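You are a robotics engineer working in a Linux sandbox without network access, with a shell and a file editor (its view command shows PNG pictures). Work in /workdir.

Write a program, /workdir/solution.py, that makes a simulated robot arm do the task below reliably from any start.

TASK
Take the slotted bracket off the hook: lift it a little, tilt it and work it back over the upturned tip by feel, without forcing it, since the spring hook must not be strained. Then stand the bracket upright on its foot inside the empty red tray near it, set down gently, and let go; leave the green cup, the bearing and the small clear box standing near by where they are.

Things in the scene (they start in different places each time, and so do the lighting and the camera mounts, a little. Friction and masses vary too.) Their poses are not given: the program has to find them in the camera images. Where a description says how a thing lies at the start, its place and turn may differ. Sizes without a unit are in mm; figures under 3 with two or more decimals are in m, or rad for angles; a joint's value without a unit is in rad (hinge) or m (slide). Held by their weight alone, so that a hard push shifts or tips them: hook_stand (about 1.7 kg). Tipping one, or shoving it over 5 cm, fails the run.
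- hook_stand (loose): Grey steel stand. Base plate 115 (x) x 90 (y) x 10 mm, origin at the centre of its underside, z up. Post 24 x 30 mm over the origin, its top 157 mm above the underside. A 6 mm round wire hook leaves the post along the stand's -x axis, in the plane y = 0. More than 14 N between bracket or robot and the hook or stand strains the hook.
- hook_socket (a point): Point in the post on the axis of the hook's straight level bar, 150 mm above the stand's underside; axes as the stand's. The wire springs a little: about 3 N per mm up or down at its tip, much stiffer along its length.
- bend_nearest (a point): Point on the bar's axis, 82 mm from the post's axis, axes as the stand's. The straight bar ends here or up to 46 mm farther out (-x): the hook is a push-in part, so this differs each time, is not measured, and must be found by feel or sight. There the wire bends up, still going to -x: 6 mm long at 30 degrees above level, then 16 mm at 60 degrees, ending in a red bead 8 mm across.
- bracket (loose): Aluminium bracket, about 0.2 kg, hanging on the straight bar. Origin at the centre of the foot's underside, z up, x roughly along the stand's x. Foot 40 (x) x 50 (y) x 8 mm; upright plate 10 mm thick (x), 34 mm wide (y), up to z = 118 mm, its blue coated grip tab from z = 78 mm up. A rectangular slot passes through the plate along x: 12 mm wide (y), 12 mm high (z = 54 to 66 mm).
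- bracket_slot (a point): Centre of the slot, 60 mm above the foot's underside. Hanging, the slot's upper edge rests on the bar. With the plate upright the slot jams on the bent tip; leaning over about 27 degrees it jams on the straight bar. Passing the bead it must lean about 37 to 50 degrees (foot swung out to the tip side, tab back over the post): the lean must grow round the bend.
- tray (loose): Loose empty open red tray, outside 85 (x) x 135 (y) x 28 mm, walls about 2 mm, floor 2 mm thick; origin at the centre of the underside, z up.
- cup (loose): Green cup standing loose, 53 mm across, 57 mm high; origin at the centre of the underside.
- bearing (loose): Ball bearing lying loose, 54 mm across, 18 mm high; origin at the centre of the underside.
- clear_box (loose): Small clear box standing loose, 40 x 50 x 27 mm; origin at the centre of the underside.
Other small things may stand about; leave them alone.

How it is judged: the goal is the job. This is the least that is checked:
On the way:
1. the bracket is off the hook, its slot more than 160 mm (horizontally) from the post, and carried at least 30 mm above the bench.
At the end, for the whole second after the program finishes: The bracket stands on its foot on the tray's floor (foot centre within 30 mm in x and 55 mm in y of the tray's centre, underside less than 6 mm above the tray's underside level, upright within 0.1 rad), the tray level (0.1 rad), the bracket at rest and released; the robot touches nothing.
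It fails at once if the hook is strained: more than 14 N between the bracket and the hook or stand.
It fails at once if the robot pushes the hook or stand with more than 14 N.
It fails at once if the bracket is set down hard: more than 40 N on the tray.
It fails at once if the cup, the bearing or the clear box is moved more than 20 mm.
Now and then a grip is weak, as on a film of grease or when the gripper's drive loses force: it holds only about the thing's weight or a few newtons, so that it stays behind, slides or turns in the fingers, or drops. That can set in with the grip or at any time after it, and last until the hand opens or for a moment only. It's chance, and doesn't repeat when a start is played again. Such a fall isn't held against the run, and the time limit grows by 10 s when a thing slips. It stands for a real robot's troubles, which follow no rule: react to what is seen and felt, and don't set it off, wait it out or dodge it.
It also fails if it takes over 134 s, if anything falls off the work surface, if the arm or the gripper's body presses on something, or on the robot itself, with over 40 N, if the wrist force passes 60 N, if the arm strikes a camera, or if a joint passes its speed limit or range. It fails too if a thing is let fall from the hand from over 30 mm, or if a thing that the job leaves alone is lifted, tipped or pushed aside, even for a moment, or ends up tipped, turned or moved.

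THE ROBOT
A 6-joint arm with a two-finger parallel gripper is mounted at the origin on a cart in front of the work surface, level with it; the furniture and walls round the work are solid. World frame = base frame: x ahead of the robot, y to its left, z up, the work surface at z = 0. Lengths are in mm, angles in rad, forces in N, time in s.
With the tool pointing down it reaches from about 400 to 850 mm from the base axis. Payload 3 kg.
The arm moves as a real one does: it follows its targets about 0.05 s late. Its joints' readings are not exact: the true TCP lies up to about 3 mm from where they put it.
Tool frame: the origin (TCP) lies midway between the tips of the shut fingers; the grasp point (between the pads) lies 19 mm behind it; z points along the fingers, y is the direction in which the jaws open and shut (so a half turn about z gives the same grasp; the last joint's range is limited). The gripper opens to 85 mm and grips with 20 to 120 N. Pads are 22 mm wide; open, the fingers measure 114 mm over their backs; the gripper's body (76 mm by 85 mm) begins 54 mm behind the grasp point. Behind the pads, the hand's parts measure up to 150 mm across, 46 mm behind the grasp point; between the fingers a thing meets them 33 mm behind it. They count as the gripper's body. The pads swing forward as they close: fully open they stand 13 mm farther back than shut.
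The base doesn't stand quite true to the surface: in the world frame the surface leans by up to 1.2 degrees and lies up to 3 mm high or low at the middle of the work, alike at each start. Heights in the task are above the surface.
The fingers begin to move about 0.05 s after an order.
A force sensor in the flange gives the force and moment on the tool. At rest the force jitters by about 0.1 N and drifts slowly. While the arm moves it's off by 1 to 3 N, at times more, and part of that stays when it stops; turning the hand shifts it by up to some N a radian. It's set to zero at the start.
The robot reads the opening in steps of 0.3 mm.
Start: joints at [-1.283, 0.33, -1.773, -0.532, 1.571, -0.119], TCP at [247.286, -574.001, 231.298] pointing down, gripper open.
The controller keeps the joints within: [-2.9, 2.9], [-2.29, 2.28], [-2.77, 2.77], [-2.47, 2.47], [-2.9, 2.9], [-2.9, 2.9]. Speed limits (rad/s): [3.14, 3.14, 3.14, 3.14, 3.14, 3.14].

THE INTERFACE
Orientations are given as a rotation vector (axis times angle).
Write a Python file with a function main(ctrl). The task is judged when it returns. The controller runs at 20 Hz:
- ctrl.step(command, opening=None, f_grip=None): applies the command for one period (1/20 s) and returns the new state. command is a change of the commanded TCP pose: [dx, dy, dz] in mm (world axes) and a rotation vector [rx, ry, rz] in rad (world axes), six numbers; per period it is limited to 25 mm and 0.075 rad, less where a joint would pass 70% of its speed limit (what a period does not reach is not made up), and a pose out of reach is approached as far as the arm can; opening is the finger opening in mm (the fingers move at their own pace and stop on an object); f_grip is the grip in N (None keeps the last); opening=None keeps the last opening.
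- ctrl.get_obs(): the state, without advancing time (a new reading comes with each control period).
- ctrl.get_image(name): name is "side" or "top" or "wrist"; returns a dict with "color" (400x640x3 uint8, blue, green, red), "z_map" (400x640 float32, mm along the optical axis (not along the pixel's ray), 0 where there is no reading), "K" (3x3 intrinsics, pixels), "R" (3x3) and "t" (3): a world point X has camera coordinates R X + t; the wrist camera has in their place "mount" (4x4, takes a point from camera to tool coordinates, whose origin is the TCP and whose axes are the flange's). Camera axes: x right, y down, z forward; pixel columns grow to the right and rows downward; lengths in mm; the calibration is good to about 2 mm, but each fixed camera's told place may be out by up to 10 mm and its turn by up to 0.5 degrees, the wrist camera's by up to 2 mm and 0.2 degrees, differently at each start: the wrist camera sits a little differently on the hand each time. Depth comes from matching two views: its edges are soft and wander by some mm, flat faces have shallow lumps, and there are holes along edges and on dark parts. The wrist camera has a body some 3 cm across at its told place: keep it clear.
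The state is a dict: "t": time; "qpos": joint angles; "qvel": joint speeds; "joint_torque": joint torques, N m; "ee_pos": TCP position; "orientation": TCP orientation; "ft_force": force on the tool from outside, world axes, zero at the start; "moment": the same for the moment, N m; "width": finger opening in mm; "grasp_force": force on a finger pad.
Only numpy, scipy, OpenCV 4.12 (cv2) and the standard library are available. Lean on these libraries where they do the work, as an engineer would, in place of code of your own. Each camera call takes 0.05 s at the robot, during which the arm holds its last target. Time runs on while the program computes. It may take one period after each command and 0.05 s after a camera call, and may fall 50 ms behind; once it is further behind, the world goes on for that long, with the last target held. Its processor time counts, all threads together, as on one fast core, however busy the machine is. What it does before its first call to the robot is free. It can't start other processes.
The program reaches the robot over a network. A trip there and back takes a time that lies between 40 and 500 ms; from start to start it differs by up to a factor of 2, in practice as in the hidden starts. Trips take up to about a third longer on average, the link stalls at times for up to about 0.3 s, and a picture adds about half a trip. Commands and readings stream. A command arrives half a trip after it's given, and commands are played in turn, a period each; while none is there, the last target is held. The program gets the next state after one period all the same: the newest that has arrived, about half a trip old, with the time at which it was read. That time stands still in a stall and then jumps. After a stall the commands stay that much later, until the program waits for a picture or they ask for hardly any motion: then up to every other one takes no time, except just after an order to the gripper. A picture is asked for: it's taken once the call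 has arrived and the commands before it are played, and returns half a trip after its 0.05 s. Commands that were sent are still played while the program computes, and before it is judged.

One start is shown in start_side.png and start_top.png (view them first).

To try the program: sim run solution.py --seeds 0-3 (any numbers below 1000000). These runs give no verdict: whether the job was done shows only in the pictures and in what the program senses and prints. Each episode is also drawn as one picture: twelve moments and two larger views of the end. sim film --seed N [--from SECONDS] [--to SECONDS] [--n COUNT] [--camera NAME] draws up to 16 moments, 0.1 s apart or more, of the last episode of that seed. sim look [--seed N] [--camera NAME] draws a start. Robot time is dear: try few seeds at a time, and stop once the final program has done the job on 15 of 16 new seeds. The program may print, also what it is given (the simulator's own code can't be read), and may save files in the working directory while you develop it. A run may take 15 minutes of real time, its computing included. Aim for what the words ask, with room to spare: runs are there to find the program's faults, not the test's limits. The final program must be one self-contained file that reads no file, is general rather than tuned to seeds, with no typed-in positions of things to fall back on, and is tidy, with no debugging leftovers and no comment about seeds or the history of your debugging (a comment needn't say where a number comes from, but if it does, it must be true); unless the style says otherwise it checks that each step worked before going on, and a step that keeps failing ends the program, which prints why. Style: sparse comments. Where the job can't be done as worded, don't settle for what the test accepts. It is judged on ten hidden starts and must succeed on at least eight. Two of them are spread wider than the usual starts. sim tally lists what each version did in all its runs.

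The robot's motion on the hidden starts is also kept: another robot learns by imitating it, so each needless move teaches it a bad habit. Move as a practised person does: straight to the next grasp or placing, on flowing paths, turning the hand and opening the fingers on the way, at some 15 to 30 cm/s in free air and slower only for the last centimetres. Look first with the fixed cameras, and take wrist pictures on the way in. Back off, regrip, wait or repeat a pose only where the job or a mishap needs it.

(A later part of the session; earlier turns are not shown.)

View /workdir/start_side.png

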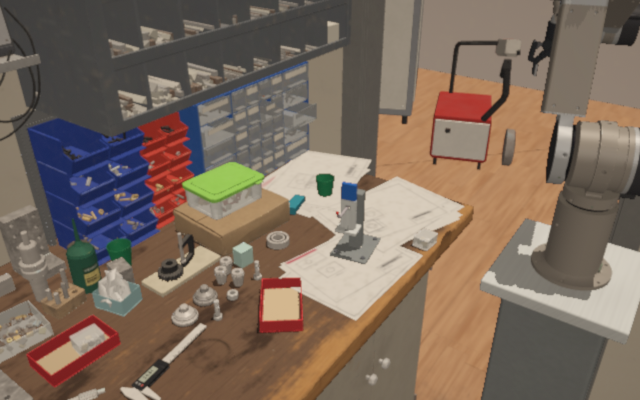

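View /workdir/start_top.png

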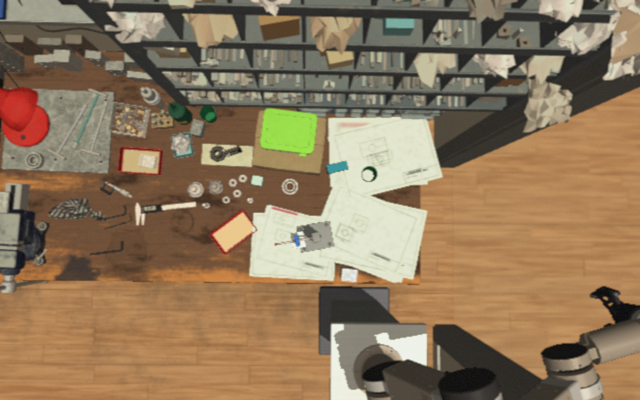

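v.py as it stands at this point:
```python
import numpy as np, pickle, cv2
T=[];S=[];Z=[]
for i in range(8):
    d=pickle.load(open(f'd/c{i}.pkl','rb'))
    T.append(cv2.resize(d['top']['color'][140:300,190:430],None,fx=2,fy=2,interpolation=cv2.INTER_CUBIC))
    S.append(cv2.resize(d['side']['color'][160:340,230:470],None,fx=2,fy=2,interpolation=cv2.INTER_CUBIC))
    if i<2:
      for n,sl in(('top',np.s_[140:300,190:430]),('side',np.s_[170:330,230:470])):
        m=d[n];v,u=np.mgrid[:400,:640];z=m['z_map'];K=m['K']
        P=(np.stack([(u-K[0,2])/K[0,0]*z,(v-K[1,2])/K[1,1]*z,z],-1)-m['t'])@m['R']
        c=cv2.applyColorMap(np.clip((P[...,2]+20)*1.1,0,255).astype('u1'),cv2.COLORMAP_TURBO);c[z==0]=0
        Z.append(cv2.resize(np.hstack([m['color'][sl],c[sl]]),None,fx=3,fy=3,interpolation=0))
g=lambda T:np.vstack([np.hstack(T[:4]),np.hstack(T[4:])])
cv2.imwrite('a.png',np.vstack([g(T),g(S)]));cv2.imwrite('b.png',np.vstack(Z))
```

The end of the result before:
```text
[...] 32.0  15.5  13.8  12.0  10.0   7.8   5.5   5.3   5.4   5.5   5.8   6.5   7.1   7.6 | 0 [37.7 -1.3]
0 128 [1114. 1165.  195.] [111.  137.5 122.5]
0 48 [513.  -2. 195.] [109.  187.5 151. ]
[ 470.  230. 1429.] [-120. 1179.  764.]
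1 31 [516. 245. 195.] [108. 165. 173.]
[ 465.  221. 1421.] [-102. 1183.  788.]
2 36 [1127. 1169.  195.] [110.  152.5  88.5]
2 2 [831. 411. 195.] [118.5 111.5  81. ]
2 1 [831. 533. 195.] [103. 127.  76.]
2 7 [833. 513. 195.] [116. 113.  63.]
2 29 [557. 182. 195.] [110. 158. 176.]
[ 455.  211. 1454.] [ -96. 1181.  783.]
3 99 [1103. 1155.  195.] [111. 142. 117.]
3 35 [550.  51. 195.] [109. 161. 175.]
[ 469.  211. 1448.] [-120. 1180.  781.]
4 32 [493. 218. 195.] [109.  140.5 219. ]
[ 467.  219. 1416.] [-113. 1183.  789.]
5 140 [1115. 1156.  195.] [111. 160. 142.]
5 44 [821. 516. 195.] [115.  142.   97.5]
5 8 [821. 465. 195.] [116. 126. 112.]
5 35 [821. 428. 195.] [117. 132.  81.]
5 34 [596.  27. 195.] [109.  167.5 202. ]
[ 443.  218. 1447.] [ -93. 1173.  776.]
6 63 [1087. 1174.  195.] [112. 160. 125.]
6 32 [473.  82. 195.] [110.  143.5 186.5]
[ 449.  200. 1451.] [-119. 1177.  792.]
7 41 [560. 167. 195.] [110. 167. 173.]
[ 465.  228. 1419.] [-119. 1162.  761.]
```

```bash
cd /workdir; cat > ex.py <<'E'
import numpy as np, pickle, cv2
from scipy.spatial.transform import Rotation as Rot
def cloud(m):
    v,u=np.mgrid[:400,:640];z=m['z_map'];K=m['K']
    return (np.stack([(u-K[0,2])/K[0,0]*z,(v-K[1,2])/K[1,1]*z,z],-1)-m['t'])@m['R']
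def coarse(m):
    h=cv2.cvtColor(m['color'],cv2.COLOR_BGR2HSV)
    k=cv2.inRange(h,(102,110,60),(125,255,255));n,l,s,c=cv2.connectedComponentsWithStats(k)
    C=-m['R'].T@m['t']
    for j in range(1,n):
        r=m['R'].T@np.linalg.solve(m['K'],[*c[j],1]);p=C+r*(197-C[2])/r[2]
        if np.hypot(*p[:2])<800 and s[j,4]>12: break
    P=cloud(m)[m['z_map']>0];d=np.hypot(*(P-p)[:,:2].T)
    Q=P[(d>30)&(d<120)&(P[:,2]>125)&(P[:,2]<180)]
    q=np.median(Q,0);return p,np.arctan2(*(q-p)[1::-1]),q
def main(ctrl):
    L={'log':[],'im':[]}
    L['top']=ctrl.get_image('top');L['side']=ctrl.get_image('side')
    p,yaw,q=coarse(L['top']);print(p,np.degrees(yaw),q);L['c']=(p,yaw,q)
    o=ctrl.get_obs();S=[o['ee_pos'].copy(),Rot.from_rotvec(o['orientation'])]
    def step(P,R,**k):
        o=ctrl.step(np.r_[P-S[0],(R*S[1].inv()).as_rotvec()],**k);S[:]=P,R;L['log'].append((P,R.as_rotvec(),o))
    def go(P,R,T,**k):
        P0,R0=S;rv=(R*R0.inv()).as_rotvec();n=int(T*20)
        for i in range(1,n+1):
            s=(1-np.cos(np.pi*i/n))/2;step(P0+(P-P0)*s,Rot.from_rotvec(rv*s)*R0,**k)
    def pic():
        m=ctrl.get_image('wrist');m['obs']=o=ctrl.get_obs();L['im'].append(m);print(o['t'],(o['ee_pos']-S[0]).round(2),o['qpos'].round(2),o['qvel'].round(3),o['ft_force'].round(2),o['width'],list(m))
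    ex=np.array([np.cos(yaw),np.sin(yaw),0]);ez=np.array([0,0,1.]);ey=np.cross(ez,ex)
    R=Rot.from_matrix(np.c_[ey,ex,-ez])
    go(np.r_[p[:2],270]-50*ey-40*ex,R,3.5,opening=40);pic();pic()
    go(np.r_[p[:2],270]-50*ey+50*ex,R,1);pic()
    go(np.r_[p[:2],225],R,1);pic()
    go(np.r_[p[:2],225]+50*ey,R,1);pic()
    go(np.r_[p[:2],260],R,1);go(*S,.5)
    go(S[0],Rot.from_rotvec(ey*.87)*R,3);go(*S,1);pic()
    go(S[0],R,2);go(*S,1,opening=0);pic()
    pickle.dump(L,open('d/e_%d.pkl'%(int(abs(L['top']['t'][0])*1000)%100000),'wb'))
E
sim run ex.py --seeds 0-2
cat > v.py <<'E'
import numpy as np, pickle, cv2
cv2.imwrite('a.png',np.hstack([np.vstack([pickle.load(open(f'd/e_{k}.pkl','rb'))['im'][i]['color'] for i in (0,2,3,4)]) for k in (40447,37027,45037)]))
E
python3 v.py
```

View /workdir/a.png

```text
seed 0: ran (20.5 s)
  peaks (forces smoothed over 0.04 s; joint_speed as a share of its limit): {'wrist_N': 2.4, 'joint_speed': 0.22}
  printed:
    [512.81144331  -1.35619635 197.        ] -129.60749143490247 [483.55956691 -36.70622902 149.62882367]
    4.775 [0.08 0.13 0.59] [-0.03 -0.04 -2.08 -0.46  1.57  0.67] [-0.001  0.001 -0.002  0.005  0.    -0.001] [-3.6  -0.48 -0.25] 39.936 ['color', 'z_map', 'K', 'mount', 'obs']
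    5.175 [0.11 0.13 0.57] [-0.03 -0.04 -2.08 -0.46  1.57  0.67] [ 0.    -0.001  0.002  0.002 -0.002  0.   ] [-3.7  -0.39 -0.31] 39.936 ['color', 'z_map', 'K', 'mount', 'obs']
    6.6833 [ 0.01 -0.56  0.68] [-0.19 -0.23 -2.23 -0.43  1.57  0.5 ] [-0.    -0.002 -0.    -0.001  0.    -0.001] [-2.52  0.31 -0.36] 39.936 ['color', 'z_map', 'K', 'mount', 'obs']
    8.1417 [-0.51 -0.77  0.1 ] [-0.15  0.06 -2.14 -0.63  1.57  0.54] [ 0.009  0.001  0.008 -0.002 -0.002  0.002] [-3.01  0.33  0.16] 39.936 ['color', 'z_map', 'K', 'mount', 'obs']
    9.6167 [ 0.26 -0.44  0.61] [-0.2   0.16 -2.02 -0.61  1.57  0.5 ] [ 0.001  0.002  0.     0.     0.    -0.001] [-3.07 -0.12 -0.73] 39.936 ['color', 'z_map', 'K', 'mount', 'obs']
    15.6167 [ 0.12 -0.22  0.65] [-0.5   0.13 -2.53 -1.31  2.42  0.29] [ 0.002 -0.002 -0.002 -0.001 -0.     0.001] [-3.09 -1.03  2.74] 39.936 ['color', 'z_map', 'K', 'mount', 'obs']
    19.075 [ 0.12 -0.21  0.56] [-0.15 -0.   -2.07 -0.5   1.57  0.54] [-0.001 -0.004  0.001  0.    -0.003 -0.   ] [-2.26 -0.81 -0.03] 0.0 ['color', 'z_map', 'K', 'mount', 'obs']
seed 1: ran (21.63 s)
  peaks (forces smoothed over 0.04 s; joint_speed as a share of its limit): {'wrist_N': 3.17, 'joint_speed': 0.33}
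  printed:
    [515.73156604 244.95264999 197.        ] -74.92372253172768 [529.46359114 193.97559324 147.02075336]
    5.1083 [0.22 0.02 0.88] [ 0.39  0.03 -2.   -0.46  1.57  0.13] [-0.001  0.002 -0.     0.006 -0.002 -0.   ] [1.36 4.2  0.54] 39.936 ['color', 'z_map', 'K', 'mount', 'obs']
    5.6667 [ 0.06 -0.05  0.59] [ 0.39  0.03 -2.   -0.46  1.57  0.13] [-0.001  0.    -0.    -0.001 -0.    -0.   ] [0.87 4.63 0.95] 39.936 ['color', 'z_map', 'K', 'mount', 'obs']
    7.275 [ 0.12 -0.51  0.47] [ 0.22 -0.01 -2.05 -0.46  1.57 -0.04] [-0.     0.    -0.    -0.004  0.002  0.002] [ 0.72  4.65 -0.13] 39.936 ['color', 'z_map', 'K', 'mount', 'obs']
    8.8917 [ 0.02 -0.15  0.31] [ 0.31  0.21 -1.96 -0.6   1.57  0.05] [ 0.002  0.    -0.     0.002 -0.002  0.   ] [0.99 4.55 0.34] 39.936 ['color', 'z_map', 'K', 'mount', 'obs']
    10.5167 [ 0.16 -0.01  0.56] [ 0.31  0.33 -1.8  -0.56  1.57  0.05] [-0.005 -0.003 -0.001  0.001  0.    -0.001] [1.42 5.19 0.61] 39.936 ['color', 'z_map', 'K', 'mount', 'obs']
    16.5417 [ 0.15 -0.22  0.61] [ 0.01  0.18 -1.91 -0.23  2.4  -0.39] [ 0.001  0.002 -0.001 -0.001  0.001 -0.001] [ 1.44  2.56 -0.22] 39.936 ['color', 'z_map', 'K', 'mount', 'obs']
    20.175 [ 0.12 -0.21  0.57] [ 0.31  0.15 -1.9  -0.48  1.57  0.05] [ 0.    -0.001  0.001 -0.002 -0.     0.001] [1.25 3.81 0.04] 0.0 ['color', 'z_map', 'K', 'mount', 'obs']
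seed 2: ran (21.94 s)
  peaks (forces smoothed over 0.04 s; joint_speed as a share of its limit): {'wrist_N': 1.1, 'joint_speed': 0.29}
  printed:
    [556.52319727 182.22868505 197.        ] -108.13777159759269 [540.49561063 133.30147153 150.4789433 ]
    5.2167 [-0.02  0.05  0.64] [ 0.29  0.14 -1.88 -0.45  1.57  0.61] [ 0.002  0.001  0.002  0.001 -0.003 -0.001] [-0.37  0.35 -0.18] 39.936 ['color', 'z_map', 'K', 'mount', 'obs']
    5.7917 [0.02 0.06 0.58] [ 0.29  0.14 -1.88 -0.45  1.57  0.61] [-0.    -0.001  0.    -0.    -0.011  0.002] [-0.33  0.78 -0.04] 39.936 ['color', 'z_map', 'K', 'mount', 'obs']
    7.4583 [ 0.11 -0.6   0.64] [ 0.15 -0.01 -2.04 -0.46  1.57  0.47] [-0.001 -0.001 -0.002 -0.001 -0.     0.003] [-0.47  1.49  0.09] 39.936 ['color', 'z_map', 'K', 'mount', 'obs']
    9.0583 [ 0.08 -0.66  0.5 ] [ 0.19  0.24 -1.92 -0.59  1.57  0.51] [ 0.004 -0.002  0.003  0.003 -0.002  0.004] [0.2  0.53 0.11] 39.936 ['color', 'z_map', 'K', 'mount', 'obs']
    10.7 [ 0.24 -0.13  0.56] [ 0.15  0.34 -1.78 -0.55  1.57  0.47] [ 0.003 -0.002 -0.001 -0.    -0.001 -0.004] [ 0.12  0.85 -0.3 ] 39.936 ['color', 'z_map', 'K', 'mount', 'obs']
    16.7917 [ 0.12 -0.22  0.66] [-0.11  0.3  -2.29 -1.26  2.42  0.31] [-0.001  0.002  0.003 -0.001  0.001  0.   ] [-0.19  0.27  0.94] 39.936 ['color', 'z_map', 'K', 'mount', 'obs']
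    20.4167 [ 0.11 -0.23  0.56] [ 0.19  0.19 -1.85 -0.47  1.57  0.51] [ 0.    -0.001 -0.002 -0.    -0.001 -0.001] [ 0.06  0.61 -0.53] 0.0 ['color', 'z_map', 'K', 'mount', 'obs']
seed 0 drawn, picture: /workdir/pics/film_11_0.png
seed 1 drawn, picture: /workdir/pics/film_11_1.png
seed 2 drawn, picture: /workdir/pics/film_11_2.png
3 run
```

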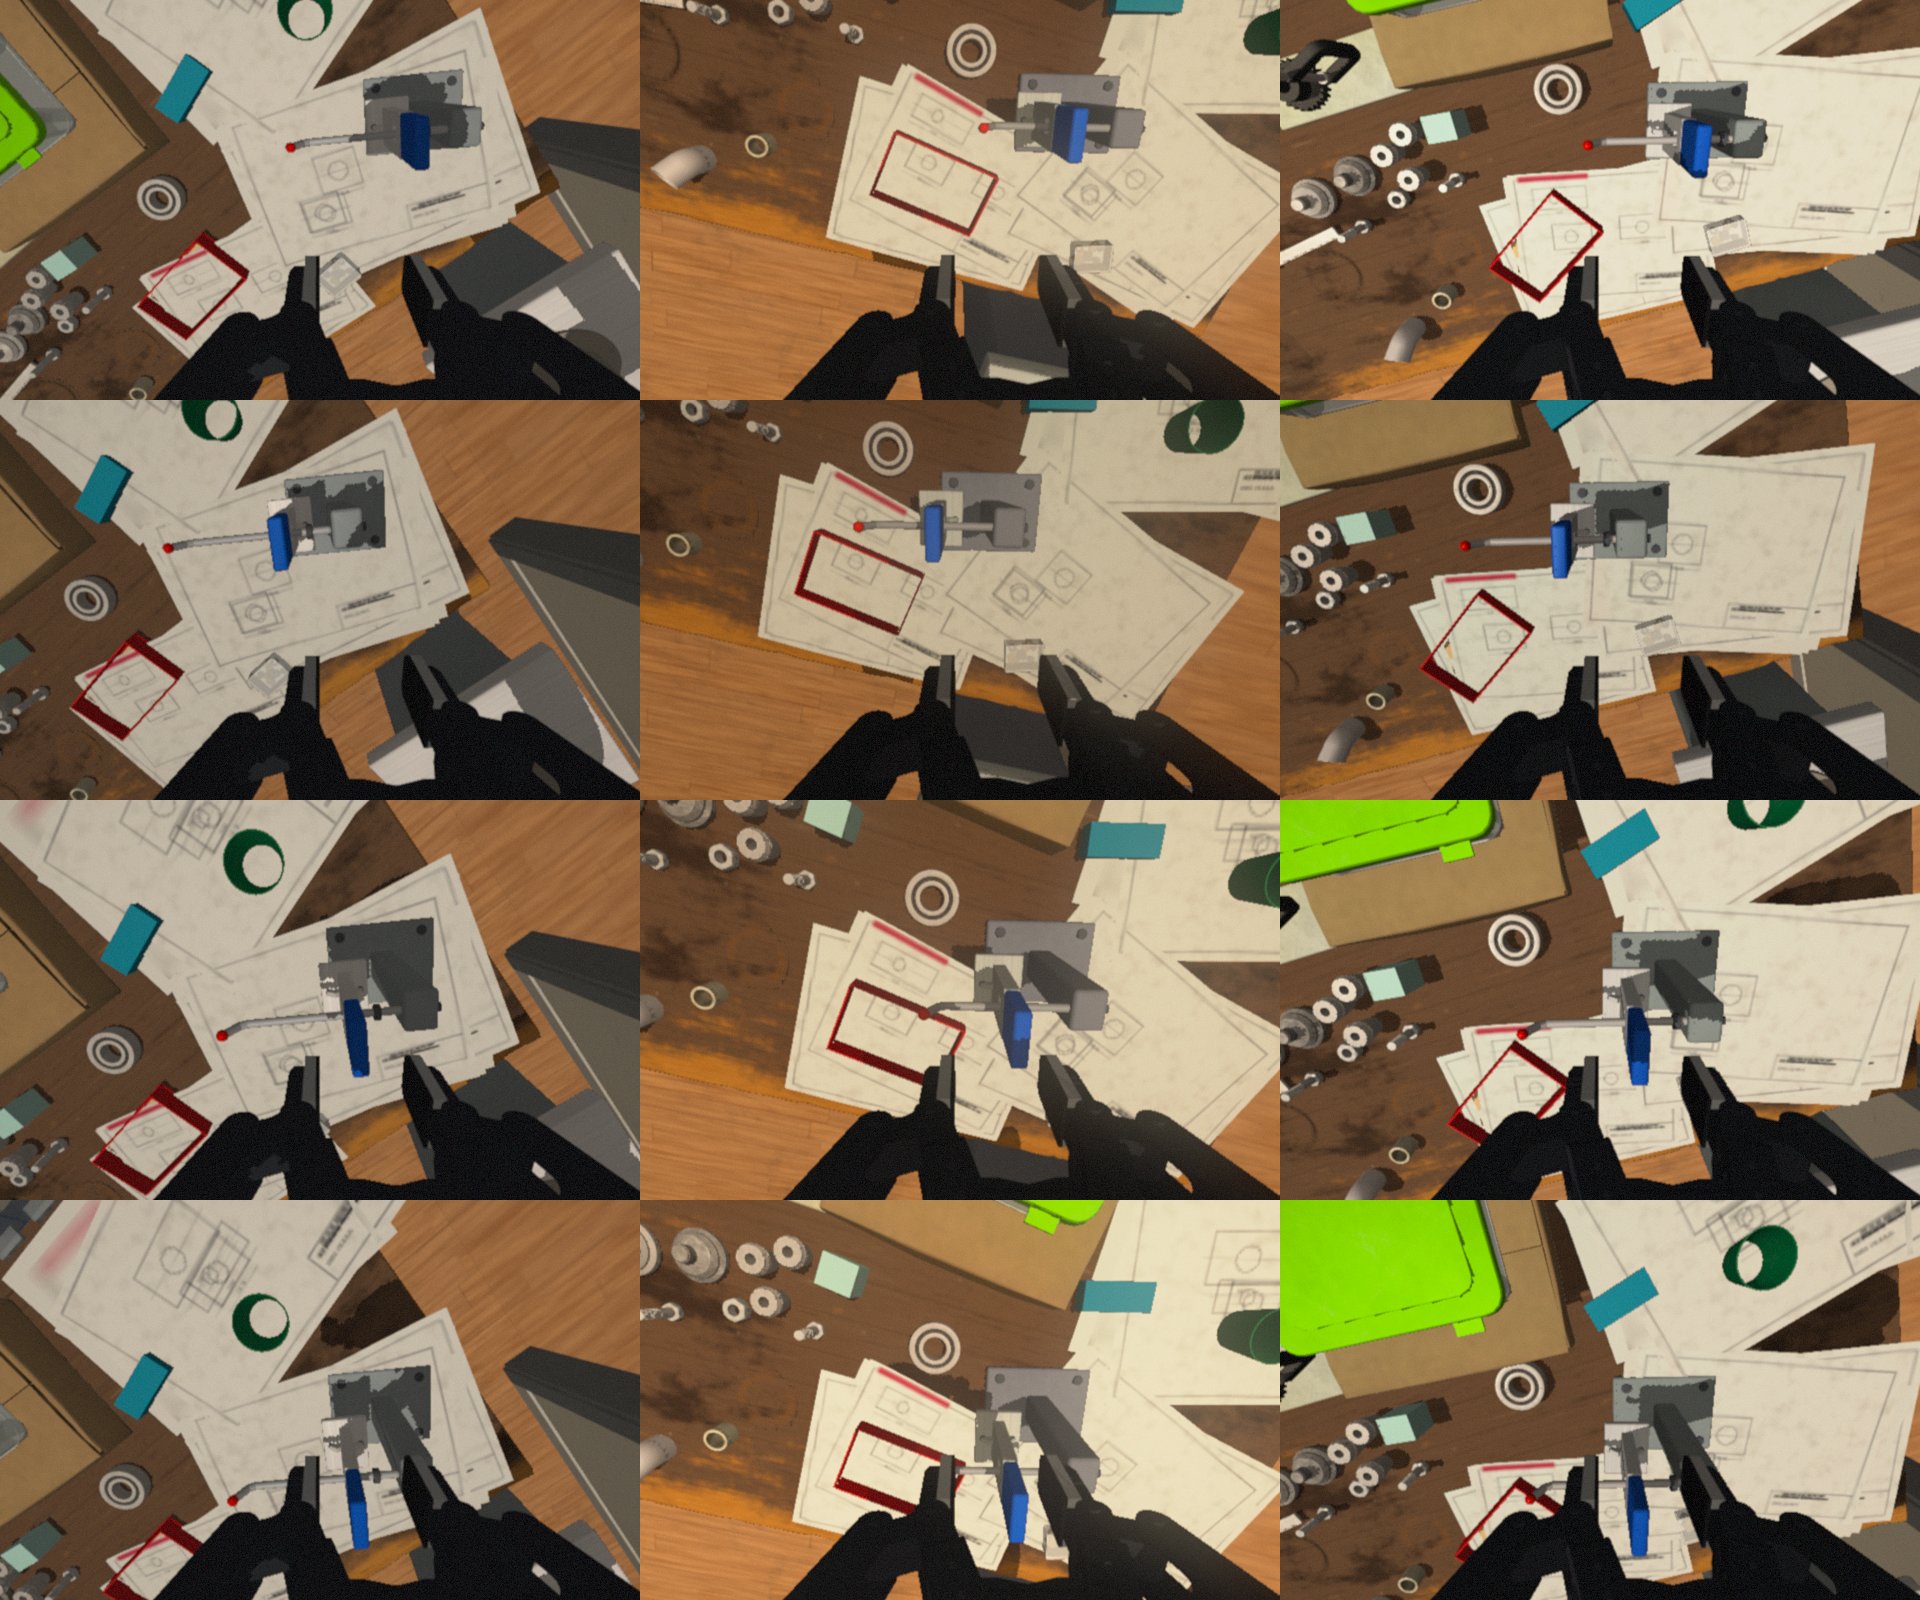

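```bash
cd /workdir; cat > v.py <<'E'
import numpy as np, pickle, cv2
from scipy.spatial.transform import Rotation as Rot
from ex import cloud
np.set_printoptions(precision=2,suppress=True,linewidth=200)
rows=[]
for k in (40447,37027,45037):
    L=pickle.load(open(f'd/e_{k}.pkl','rb'))
    for i,m in enumerate(L['im']):
        o=m['obs'];T=np.eye(4);T[:3,:3]=Rot.from_rotvec(o['orientation']).as_matrix();T[:3,3]=o['ee_pos'];T=np.linalg.inv(T@m['mount']);m['R']=T[:3,:3];m['t']=T[:3,3]
    for m in L['im']+[L['top'],L['side']]:
        P=cloud(m)[m['z_map']>0];P=P[(abs(P[:,2])<25)&(P[:,0]>380)&(P[:,0]<700)&(abs(P[:,1]-200)<300)];A=np.c_[P[:,:2]-[520,150],np.ones(len(P))];w=np.ones(len(P),bool)
        for t in(10,5,4,3,3):c=np.linalg.lstsq(A[w],P[w,2])[0];r=P[:,2]-A@c;w=abs(r)<t
        print(k,np.degrees(c[:2]),c[2].round(2),r[w].std().round(2),w.mean().round(2))
    m=L['im'][3];z=m['z_map'];c=cv2.applyColorMap(np.clip(z-130,0,255).astype('u1'),cv2.COLORMAP_TURBO);c[z==0]=0
    f=lambda a,s=np.s_[110:310,210:450]:cv2.resize(a[s],None,fx=2.7,fy=2.7,interpolation=cv2.INTER_CUBIC)
    rows.append(np.hstack([f(m['color']),f(c),f(L['im'][0]['color'],np.s_[30:230,270:510])]))
    if k==40447:
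      for P,r,o in L['log'][::3]:print(round(o['t'],2),P,o['ee_pos'],o['ft_force'],o['moment']*10)
cv2.imwrite('a.png',np.vstack(rows))
E
python3 v.py
```

View /workdir/a.png

View /workdir/pics/film_11_0.png

```text
40447 [-0.88 -0.45] 9.11 1.46 0.72
40447 [-0.86 -0.44] 9.18 1.45 0.72
40447 [-0.89 -0.45] 9.18 1.48 0.72
40447 [-0.89 -0.44] 9.63 1.47 0.71
40447 [-1.01 -0.4 ] 8.93 1.49 0.7
40447 [-0.79 -0.19] 7.97 1.4 0.69
40447 [-1.   -0.41] 9.17 1.45 0.73
40447 [-0.78 -0.2 ] 9.07 1.68 0.45
40447 [-0.49  0.22] -7.59 1.67 0.43
0.81 [ 247.29 -573.47  230.75] [ 247.17 -573.79  230.73] [ 0.11 -0.26  0.09] [-0.1  -0.03 -0.1 ]
0.94 [ 249.19 -568.69  231.04] [ 247.17 -573.79  230.73] [-0.1  -0.41  0.12] [ 0.03  0.07 -0.01]
1.13 [ 253.35 -558.25  231.69] [ 247.16 -573.79  230.72] [ 0.2   0.07 -0.18] [0.01 0.05 0.01]
1.26 [ 259.67 -542.34  232.67] [ 246.94 -572.03  231.66] [-0.36 -0.67  0.35] [-0.42  0.22 -0.07]
1.4 [ 268.06 -521.26  233.98] [ 250.4  -562.75  231.71] [-0.46  1.24 -1.1 ] [0.09 0.42 0.01]
1.55 [ 278.35 -495.37  235.58] [ 257.02 -547.9   232.82] [-0.71  0.17 -0.53] [-0.11  0.37  0.04]
1.73 [ 290.37 -465.16  237.45] [ 266.84 -524.23  234.36] [-0.43  0.59 -1.  ] [-0.12  0.38  0.12]
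1.88 [ 303.89 -431.17  239.55] [ 275.07 -503.56  235.62] [-0.5  -0.88 -0.98] [-0.43  0.48  0.02]
2.02 [ 318.67 -394.01  241.84] [ 285.95 -476.3   237.33] [ 0.19  0.45 -1.47] [-0.04  0.23  0.01]
2.17 [ 334.44 -354.36  244.3 ] [ 298.24 -445.49  239.28] [-1.59  0.01 -0.88] [-0.02  0.39  0.06]
2.3 [ 350.92 -312.93  246.86] [ 311.16 -414.17  241.83] [-1.25  1.31  0.2 ] [ 0.2   0.37 -0.04]
2.45 [ 367.81 -270.47  249.48] [ 326.66 -378.88  245.9 ] [-2.38 -0.87 -0.21] [-1.18  1.13  0.04]
2.62 [ 384.8  -227.76  252.12] [ 345.46 -331.83  248.75] [-1.37 -0.71 -0.9 ] [0.06 0.64 0.04]
2.73 [ 401.58 -185.56  254.73] [ 357.63 -301.42  250.66] [-0.48  0.61 -2.09] [ 0.07  0.43 -0.02]
2.9 [ 417.86 -144.64  257.26] [ 376.63 -253.92  253.63] [-0.67 -0.69  0.02] [0.22 0.34 0.03]
3.03 [ 433.33 -105.74  259.67] [ 391.81 -215.9   255.99] [-0.61 -0.2   1.18] [0.47 0.3  0.07]
3.2 [447.72 -69.57 261.91] [ 410.09 -169.08  258.39] [-2.49 -0.39 -0.48] [0.32 0.65 0.13]
3.38 [460.77 -36.77 263.93] [ 426.65 -118.73  258.7 ] [-1.99  0.35 -1.27] [0.49 0.53 0.1 ]
3.52 [472.23  -7.95 265.72] [440.74 -83.61 262.81] [-1.43  0.57 -1.17] [0.42 0.79 0.08]
3.68 [481.91  16.39 267.22] [454.99 -47.63 265.22] [-2.13  0.21 -0.23] [0.42 0.79 0.17]
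3.83 [489.63  35.78 268.42] [466.35 -18.96 267.09] [-1.77  0.27 -0.31] [0.41 0.95 0.17]
3.98 [495.24  49.89 269.29] [476.74   7.22 268.8 ] [-2.53 -0.   -0.6 ] [0.28 0.94 0.15]
4.13 [498.65  58.46 269.82] [485.79  29.71 270.18] [-2.43 -1.8  -0.34] [0.16 0.94 0.14]
4.28 [499.79  61.34 270.  ] [492.58  44.98 270.5 ] [-2.56  0.32 -0.06] [0.28 1.02 0.23]
5.35 [496.66  57.56 270.  ] [499.89  61.19 270.57] [-2.98  0.31 -0.35] [-0.07  1.15  0.2 ]
5.49 [487.97  47.05 270.  ] [499.89  61.19 270.57] [-2.88 -0.08 -0.58] [-0.07  1.06  0.1 ]
5.63 [475.59  32.09 270.  ] [499.7   60.89 270.84] [-2.97  0.95 -0.24] [0.38 0.74 0.22]
5.79 [462.24  15.95 270.  ] [492.07  52.08 270.73] [-1.94 -0.18 -0.28] [0.38 0.78 0.2 ]
5.94 [450.82   2.15 270.  ] [479.45  36.57 270.7 ] [-1.49  0.03 -0.35] [-0.14  0.81  0.08]
6.1 [443.82  -6.3  270.  ] [465.64  19.52 270.75] [-2.46  1.24  0.06] [0.24 1.08 0.22]
6.72 [442.85  -7.96 269.72] [442.43  -8.56 270.68] [-2.56  0.35 -0.15] [0.19 1.01 0.24]
6.88 [449.14  -7.37 265.7 ] [442.43  -8.56 270.68] [-2.93  0.49 -0.38] [0.18 1.   0.14]
7.03 [461.63  -6.19 257.71] [442.43  -8.56 270.68] [-2.69  0.53 -0.43] [0.19 0.95 0.23]
7.17 [477.61  -4.68 247.5 ] [445.47  -9.13 265.14] [-3.39  0.99  0.74] [0.36 1.06 0.22]
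7.33 [493.59  -3.17 237.29] [457.93  -8.71 255.42] [-3.36 -0.2  -0.34] [0.11 1.3  0.12]
7.47 [506.09  -1.99 229.3 ] [470.09  -7.61 247.82] [-3.96  0.48  0.5 ] [0.05 1.63 0.15]
7.63 [512.38  -1.4  225.28] [486.98  -5.93 237.88] [-3.53  0.53 -0.52] [0.24 1.05 0.2 ]
8.19 [513.75  -2.14 225.  ] [512.44  -1.98 225.26] [-2.79  0.23  0.07] [0.1  0.95 0.14]
8.38 [518.45  -6.02 225.  ] [512.74  -1.72 225.61] [-3.55 -0.08  0.31] [-0.    1.08  0.19]
8.54 [526.12 -12.37 225.  ] [513.4   -1.79 225.45] [-3.07  0.33 -0.06] [0.17 1.23 0.13]
8.7 [535.09 -19.79 225.  ] [518.06  -2.56 225.72] [-3.47  1.65  0.05] [1.38 1.2  0.25]
8.85 [543.39 -26.66 225.  ] [524.99  -8.4  226.19] [-3.76  0.92 -0.68] [0.29 1.19 0.16]
9.0 [549.23 -31.5  225.  ] [534.59 -17.3  226.99] [-3.52 -0.4   0.57] [0.13 1.17 0.18]
9.15 [551.33 -33.23 225.  ] [542.5  -25.24 226.23] [-2.46  0.78  0.04] [0.27 0.96 0.19]
9.79 [549.23 -31.5  226.91] [551.55 -33.67 225.57] [-3.29 -0.15 -0.77] [-0.12  1.12  0.15]
9.94 [543.39 -26.66 232.21] [551.53 -33.66 225.55] [-2.98 -0.29 -0.61] [-0.08  1.07  0.13]
10.1 [535.09 -19.79 239.76] [550.69 -33.38 225.02] [-2.21  0.53 -0.35] [0.25 0.55 0.25]
10.25 [526.12 -12.37 247.91] [546.93 -31.82 232.12] [-3.19 -0.34 -0.28] [-0.35  0.76  0.14]
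10.4 [518.45  -6.02 254.87] [537.81 -23.77 239.3 ] [-2.5   0.68 -0.29] [0.11 0.73 0.09]
10.55 [513.75  -2.14 259.14] [528.69 -14.99 247.19] [-2.14 -0.22  0.06] [-0.05  0.84  0.19]
10.7 [512.81  -1.36 260.  ] [520.36  -7.64 254.36] [-1.84 -0.04  0.73] [0.21 0.92 0.19]
10.85 [512.81  -1.36 260.  ] [514.74  -2.83 259.32] [-3.    0.11 -0.34] [0.24 1.   0.2 ]
10.98 [512.81  -1.36 260.  ] [512.97  -1.35 260.8 ] [-2.18  0.11 -1.14] [0.06 0.9  0.04]
11.14 [512.81  -1.36 260.  ] [512.91  -1.33 260.75] [-2.61 -0.22 -1.2 ] [-0.07  0.97  0.18]
11.28 [512.81  -1.36 260.  ] [512.91  -1.33 260.75] [-2.26 -0.19 -1.5 ] [-0.06  0.9   0.11]
11.44 [512.81  -1.36 260.  ] [512.91  -1.33 260.76] [-2.41 -0.1  -1.44] [-0.05  0.96  0.24]
11.59 [512.81  -1.36 260.  ] [512.26  -1.23 259.87] [-2.52  0.46 -0.17] [0.03 0.77 0.13]
11.75 [512.81  -1.36 260.  ] [511.55   1.43 258.79] [-2.44 -0.76 -0.12] [-0.05  0.9   0.15]
11.89 [512.81  -1.36 260.  ] [512.25   0.86 259.72] [-1.64 -0.58 -0.73] [-0.25  0.87  0.1 ]
12.02 [512.81  -1.36 260.  ] [512.55  -0.21 260.09] [-2.91 -0.97 -1.07] [-0.65  1.38  0.17]
12.18 [512.81  -1.36 260.  ] [512.8   -1.12 260.39] [-2.62  0.25 -0.51] [-0.75  1.47  0.31]
12.34 [512.81  -1.36 260.  ] [512.85  -1.45 260.48] [-2.87  0.98  0.8 ] [-0.44  1.58  0.39]
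12.5 [512.81  -1.36 260.  ] [512.83  -1.53 260.47] [-1.66  0.98  0.52] [-0.9   1.47  0.19]
12.61 [512.81  -1.36 260.  ] [512.83  -1.54 260.48] [-2.54  0.9   0.51] [-1.22  1.89  0.37]
12.8 [512.81  -1.36 260.  ] [512.81  -1.55 260.66] [-2.13  1.    0.42] [-1.53  1.95  0.41]
12.94 [512.81  -1.36 260.  ] [512.85  -1.57 262.33] [-2.56 -0.32  0.64] [-2.09  2.39  0.43]
13.1 [512.81  -1.36 260.  ] [512.94  -1.59 264.66] [-2.51  1.03  0.31] [-2.1   2.63  0.66]
13.25 [512.81  -1.36 260.  ] [512.92  -1.6  264.75] [-3.28  0.01  0.54] [-2.74  3.17  0.56]
13.4 [512.81  -1.36 260.  ] [512.91  -1.61 264.73] [-3.67  0.49  1.41] [-2.71  3.17  0.86]
13.54 [512.81  -1.36 260.  ] [512.9   -1.62 264.7 ] [-2.83  1.02  1.29] [-2.9   3.05  0.7 ]
13.68 [512.81  -1.36 260.  ] [512.9   -1.62 264.67] [-2.78  0.05  1.94] [-3.21  3.22  0.6 ]
13.85 [512.81  -1.36 260.  ] [512.89  -1.63 264.64] [-3.44  0.35  3.02] [-2.97  3.    0.83]
13.99 [512.81  -1.36 260.  ] [512.91  -1.62 263.25] [-3.62  0.37  3.17] [-3.23  3.24  0.91]
14.14 [512.81  -1.36 260.  ] [512.91  -1.61 261.75] [-3.09  0.35  1.84] [-3.47  3.27  0.85]
14.3 [512.81  -1.36 260.  ] [512.92  -1.59 261.01] [-3.39 -0.16  2.48] [-3.54  3.37  0.81]
14.45 [512.81  -1.36 260.  ] [512.93  -1.58 260.73] [-3.29 -0.86  2.44] [-3.66  3.29  0.56]
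14.6 [512.81  -1.36 260.  ] [512.93  -1.58 260.66] [-3.09 -0.54  2.73] [-3.61  3.3   0.69]
14.73 [512.81  -1.36 260.  ] [512.93  -1.58 260.65] [-3.02 -0.8   2.61] [-3.63  3.21  0.61]
14.87 [512.81  -1.36 260.  ] [512.93  -1.58 260.66] [-3.3  -0.61  2.48] [-3.63  3.22  0.55]
15.05 [512.81  -1.36 260.  ] [512.93  -1.58 260.65] [-3.07 -0.93  2.71] [-3.66  3.23  0.6 ]
15.67 [512.81  -1.36 260.  ] [512.93  -1.58 260.66] [-3.25 -0.94  2.45] [-3.63  3.27  0.58]
15.79 [512.81  -1.36 260.  ] [512.93  -1.58 260.65] [-2.95 -0.8   2.43] [-3.66  3.28  0.62]
15.96 [512.81  -1.36 260.  ] [512.93  -1.58 260.66] [-3.2  -0.91  2.56] [-3.67  3.27  0.67]
16.1 [512.81  -1.36 260.  ] [512.11  -2.38 258.5 ] [-2.71 -0.31  2.2 ] [-3.62  3.42  0.77]
16.26 [512.81  -1.36 260.  ] [511.54  -3.33 257.35] [-3.39 -0.52  2.44] [-3.33  3.25  0.77]
16.4 [512.81  -1.36 260.  ] [511.8   -2.98 258.01] [-4.12 -1.04  1.53] [-3.54  3.4   0.69]
16.55 [512.81  -1.36 260.  ] [511.83  -2.95 257.91] [-3.28  0.46  1.57] [-3.07  3.12  0.71]
16.69 [512.81  -1.36 260.  ] [511.86  -2.95 257.83] [-4.35  0.2   1.09] [-2.97  3.18  0.66]
16.86 [512.81  -1.36 260.  ] [511.87  -2.99 257.72] [-2.57 -0.25  1.39] [-2.35  2.65  0.62]
17.02 [512.81  -1.36 260.  ] [511.89  -3.03 257.61] [-3.35  0.18  1.47] [-1.8   2.41  0.59]
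17.17 [512.81  -1.36 260.  ] [511.89  -3.07 257.52] [-3.09  0.08  0.43] [-1.55  2.16  0.4 ]
17.31 [512.81  -1.36 260.  ] [511.93  -3.11 259.36] [-4.27  0.08  0.15] [-0.94  1.97  0.48]
17.47 [512.81  -1.36 260.  ] [512.04  -3.15 261.66] [-2.94 -1.08 -0.7 ] [-0.92  1.7   0.18]
17.62 [512.81  -1.36 260.  ] [512.    -3.16 261.71] [-3.09  0.34 -1.11] [-0.36  1.57  0.25]
17.77 [512.81  -1.36 260.  ] [512.2   -2.94 261.46] [-3.66  0.43 -0.71] [0.1  1.34 0.29]
17.92 [512.81  -1.36 260.  ] [512.58  -2.21 260.96] [-2.54  0.46 -0.57] [0.12 0.97 0.16]
18.07 [512.81  -1.36 260.  ] [512.78  -1.78 260.7 ] [-2.33  0.28  0.34] [0.01 0.73 0.07]
18.21 [512.81  -1.36 260.  ] [512.85  -1.64 260.6 ] [-2.79 -0.03 -0.26] [0.01 0.9  0.18]
18.36 [512.81  -1.36 260.  ] [512.9   -1.58 260.57] [-2.46 -0.32 -0.02] [-0.08  0.74  0.04]
18.51 [512.81  -1.36 260.  ] [512.92  -1.56 260.57] [-2.52 -0.33  0.15] [-0.19  0.81  0.1 ]
37027 [-1.25 -0.53] 9.32 1.5 0.78
37027 [-1.05 -0.45] 10.1 1.5 0.78
37027 [-1.09 -0.46] 10.04 1.5 0.77
37027 [-1.01 -0.47] 9.78 1.49 0.76
37027 [-1.04 -0.48] 10.02 1.49 0.75
37027 [-1.87 -0.22] 9.24 1.44 0.75
37027 [-1.06 -0.46] 9.96 1.5 0.76
37027 [-0.98  0.43] 5.53 1.68 0.44
37027 [-0.57 -0.19] 6.81 1.66 0.46
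45037 [-1.18 -0.53] 9.01 1.48 0.74
45037 [-1.13 -0.52] 9.25 1.48 0.74
45037 [-1.06 -0.52] 9.21 1.48 0.73
45037 [-0.83 -0.54] 9.06 1.46 0.71
45037 [-0.76 -0.52] 8.69 1.42 0.71
45037 [-1.18 -1.17] 10.31 1.52 0.58
45037 [-0.92 -0.53] 9.18 1.47 0.72
45037 [-1.03 -0.05] 13.1 1.69 0.45
45037 [-0.3   0.06] 4.31 1.65 0.46
```

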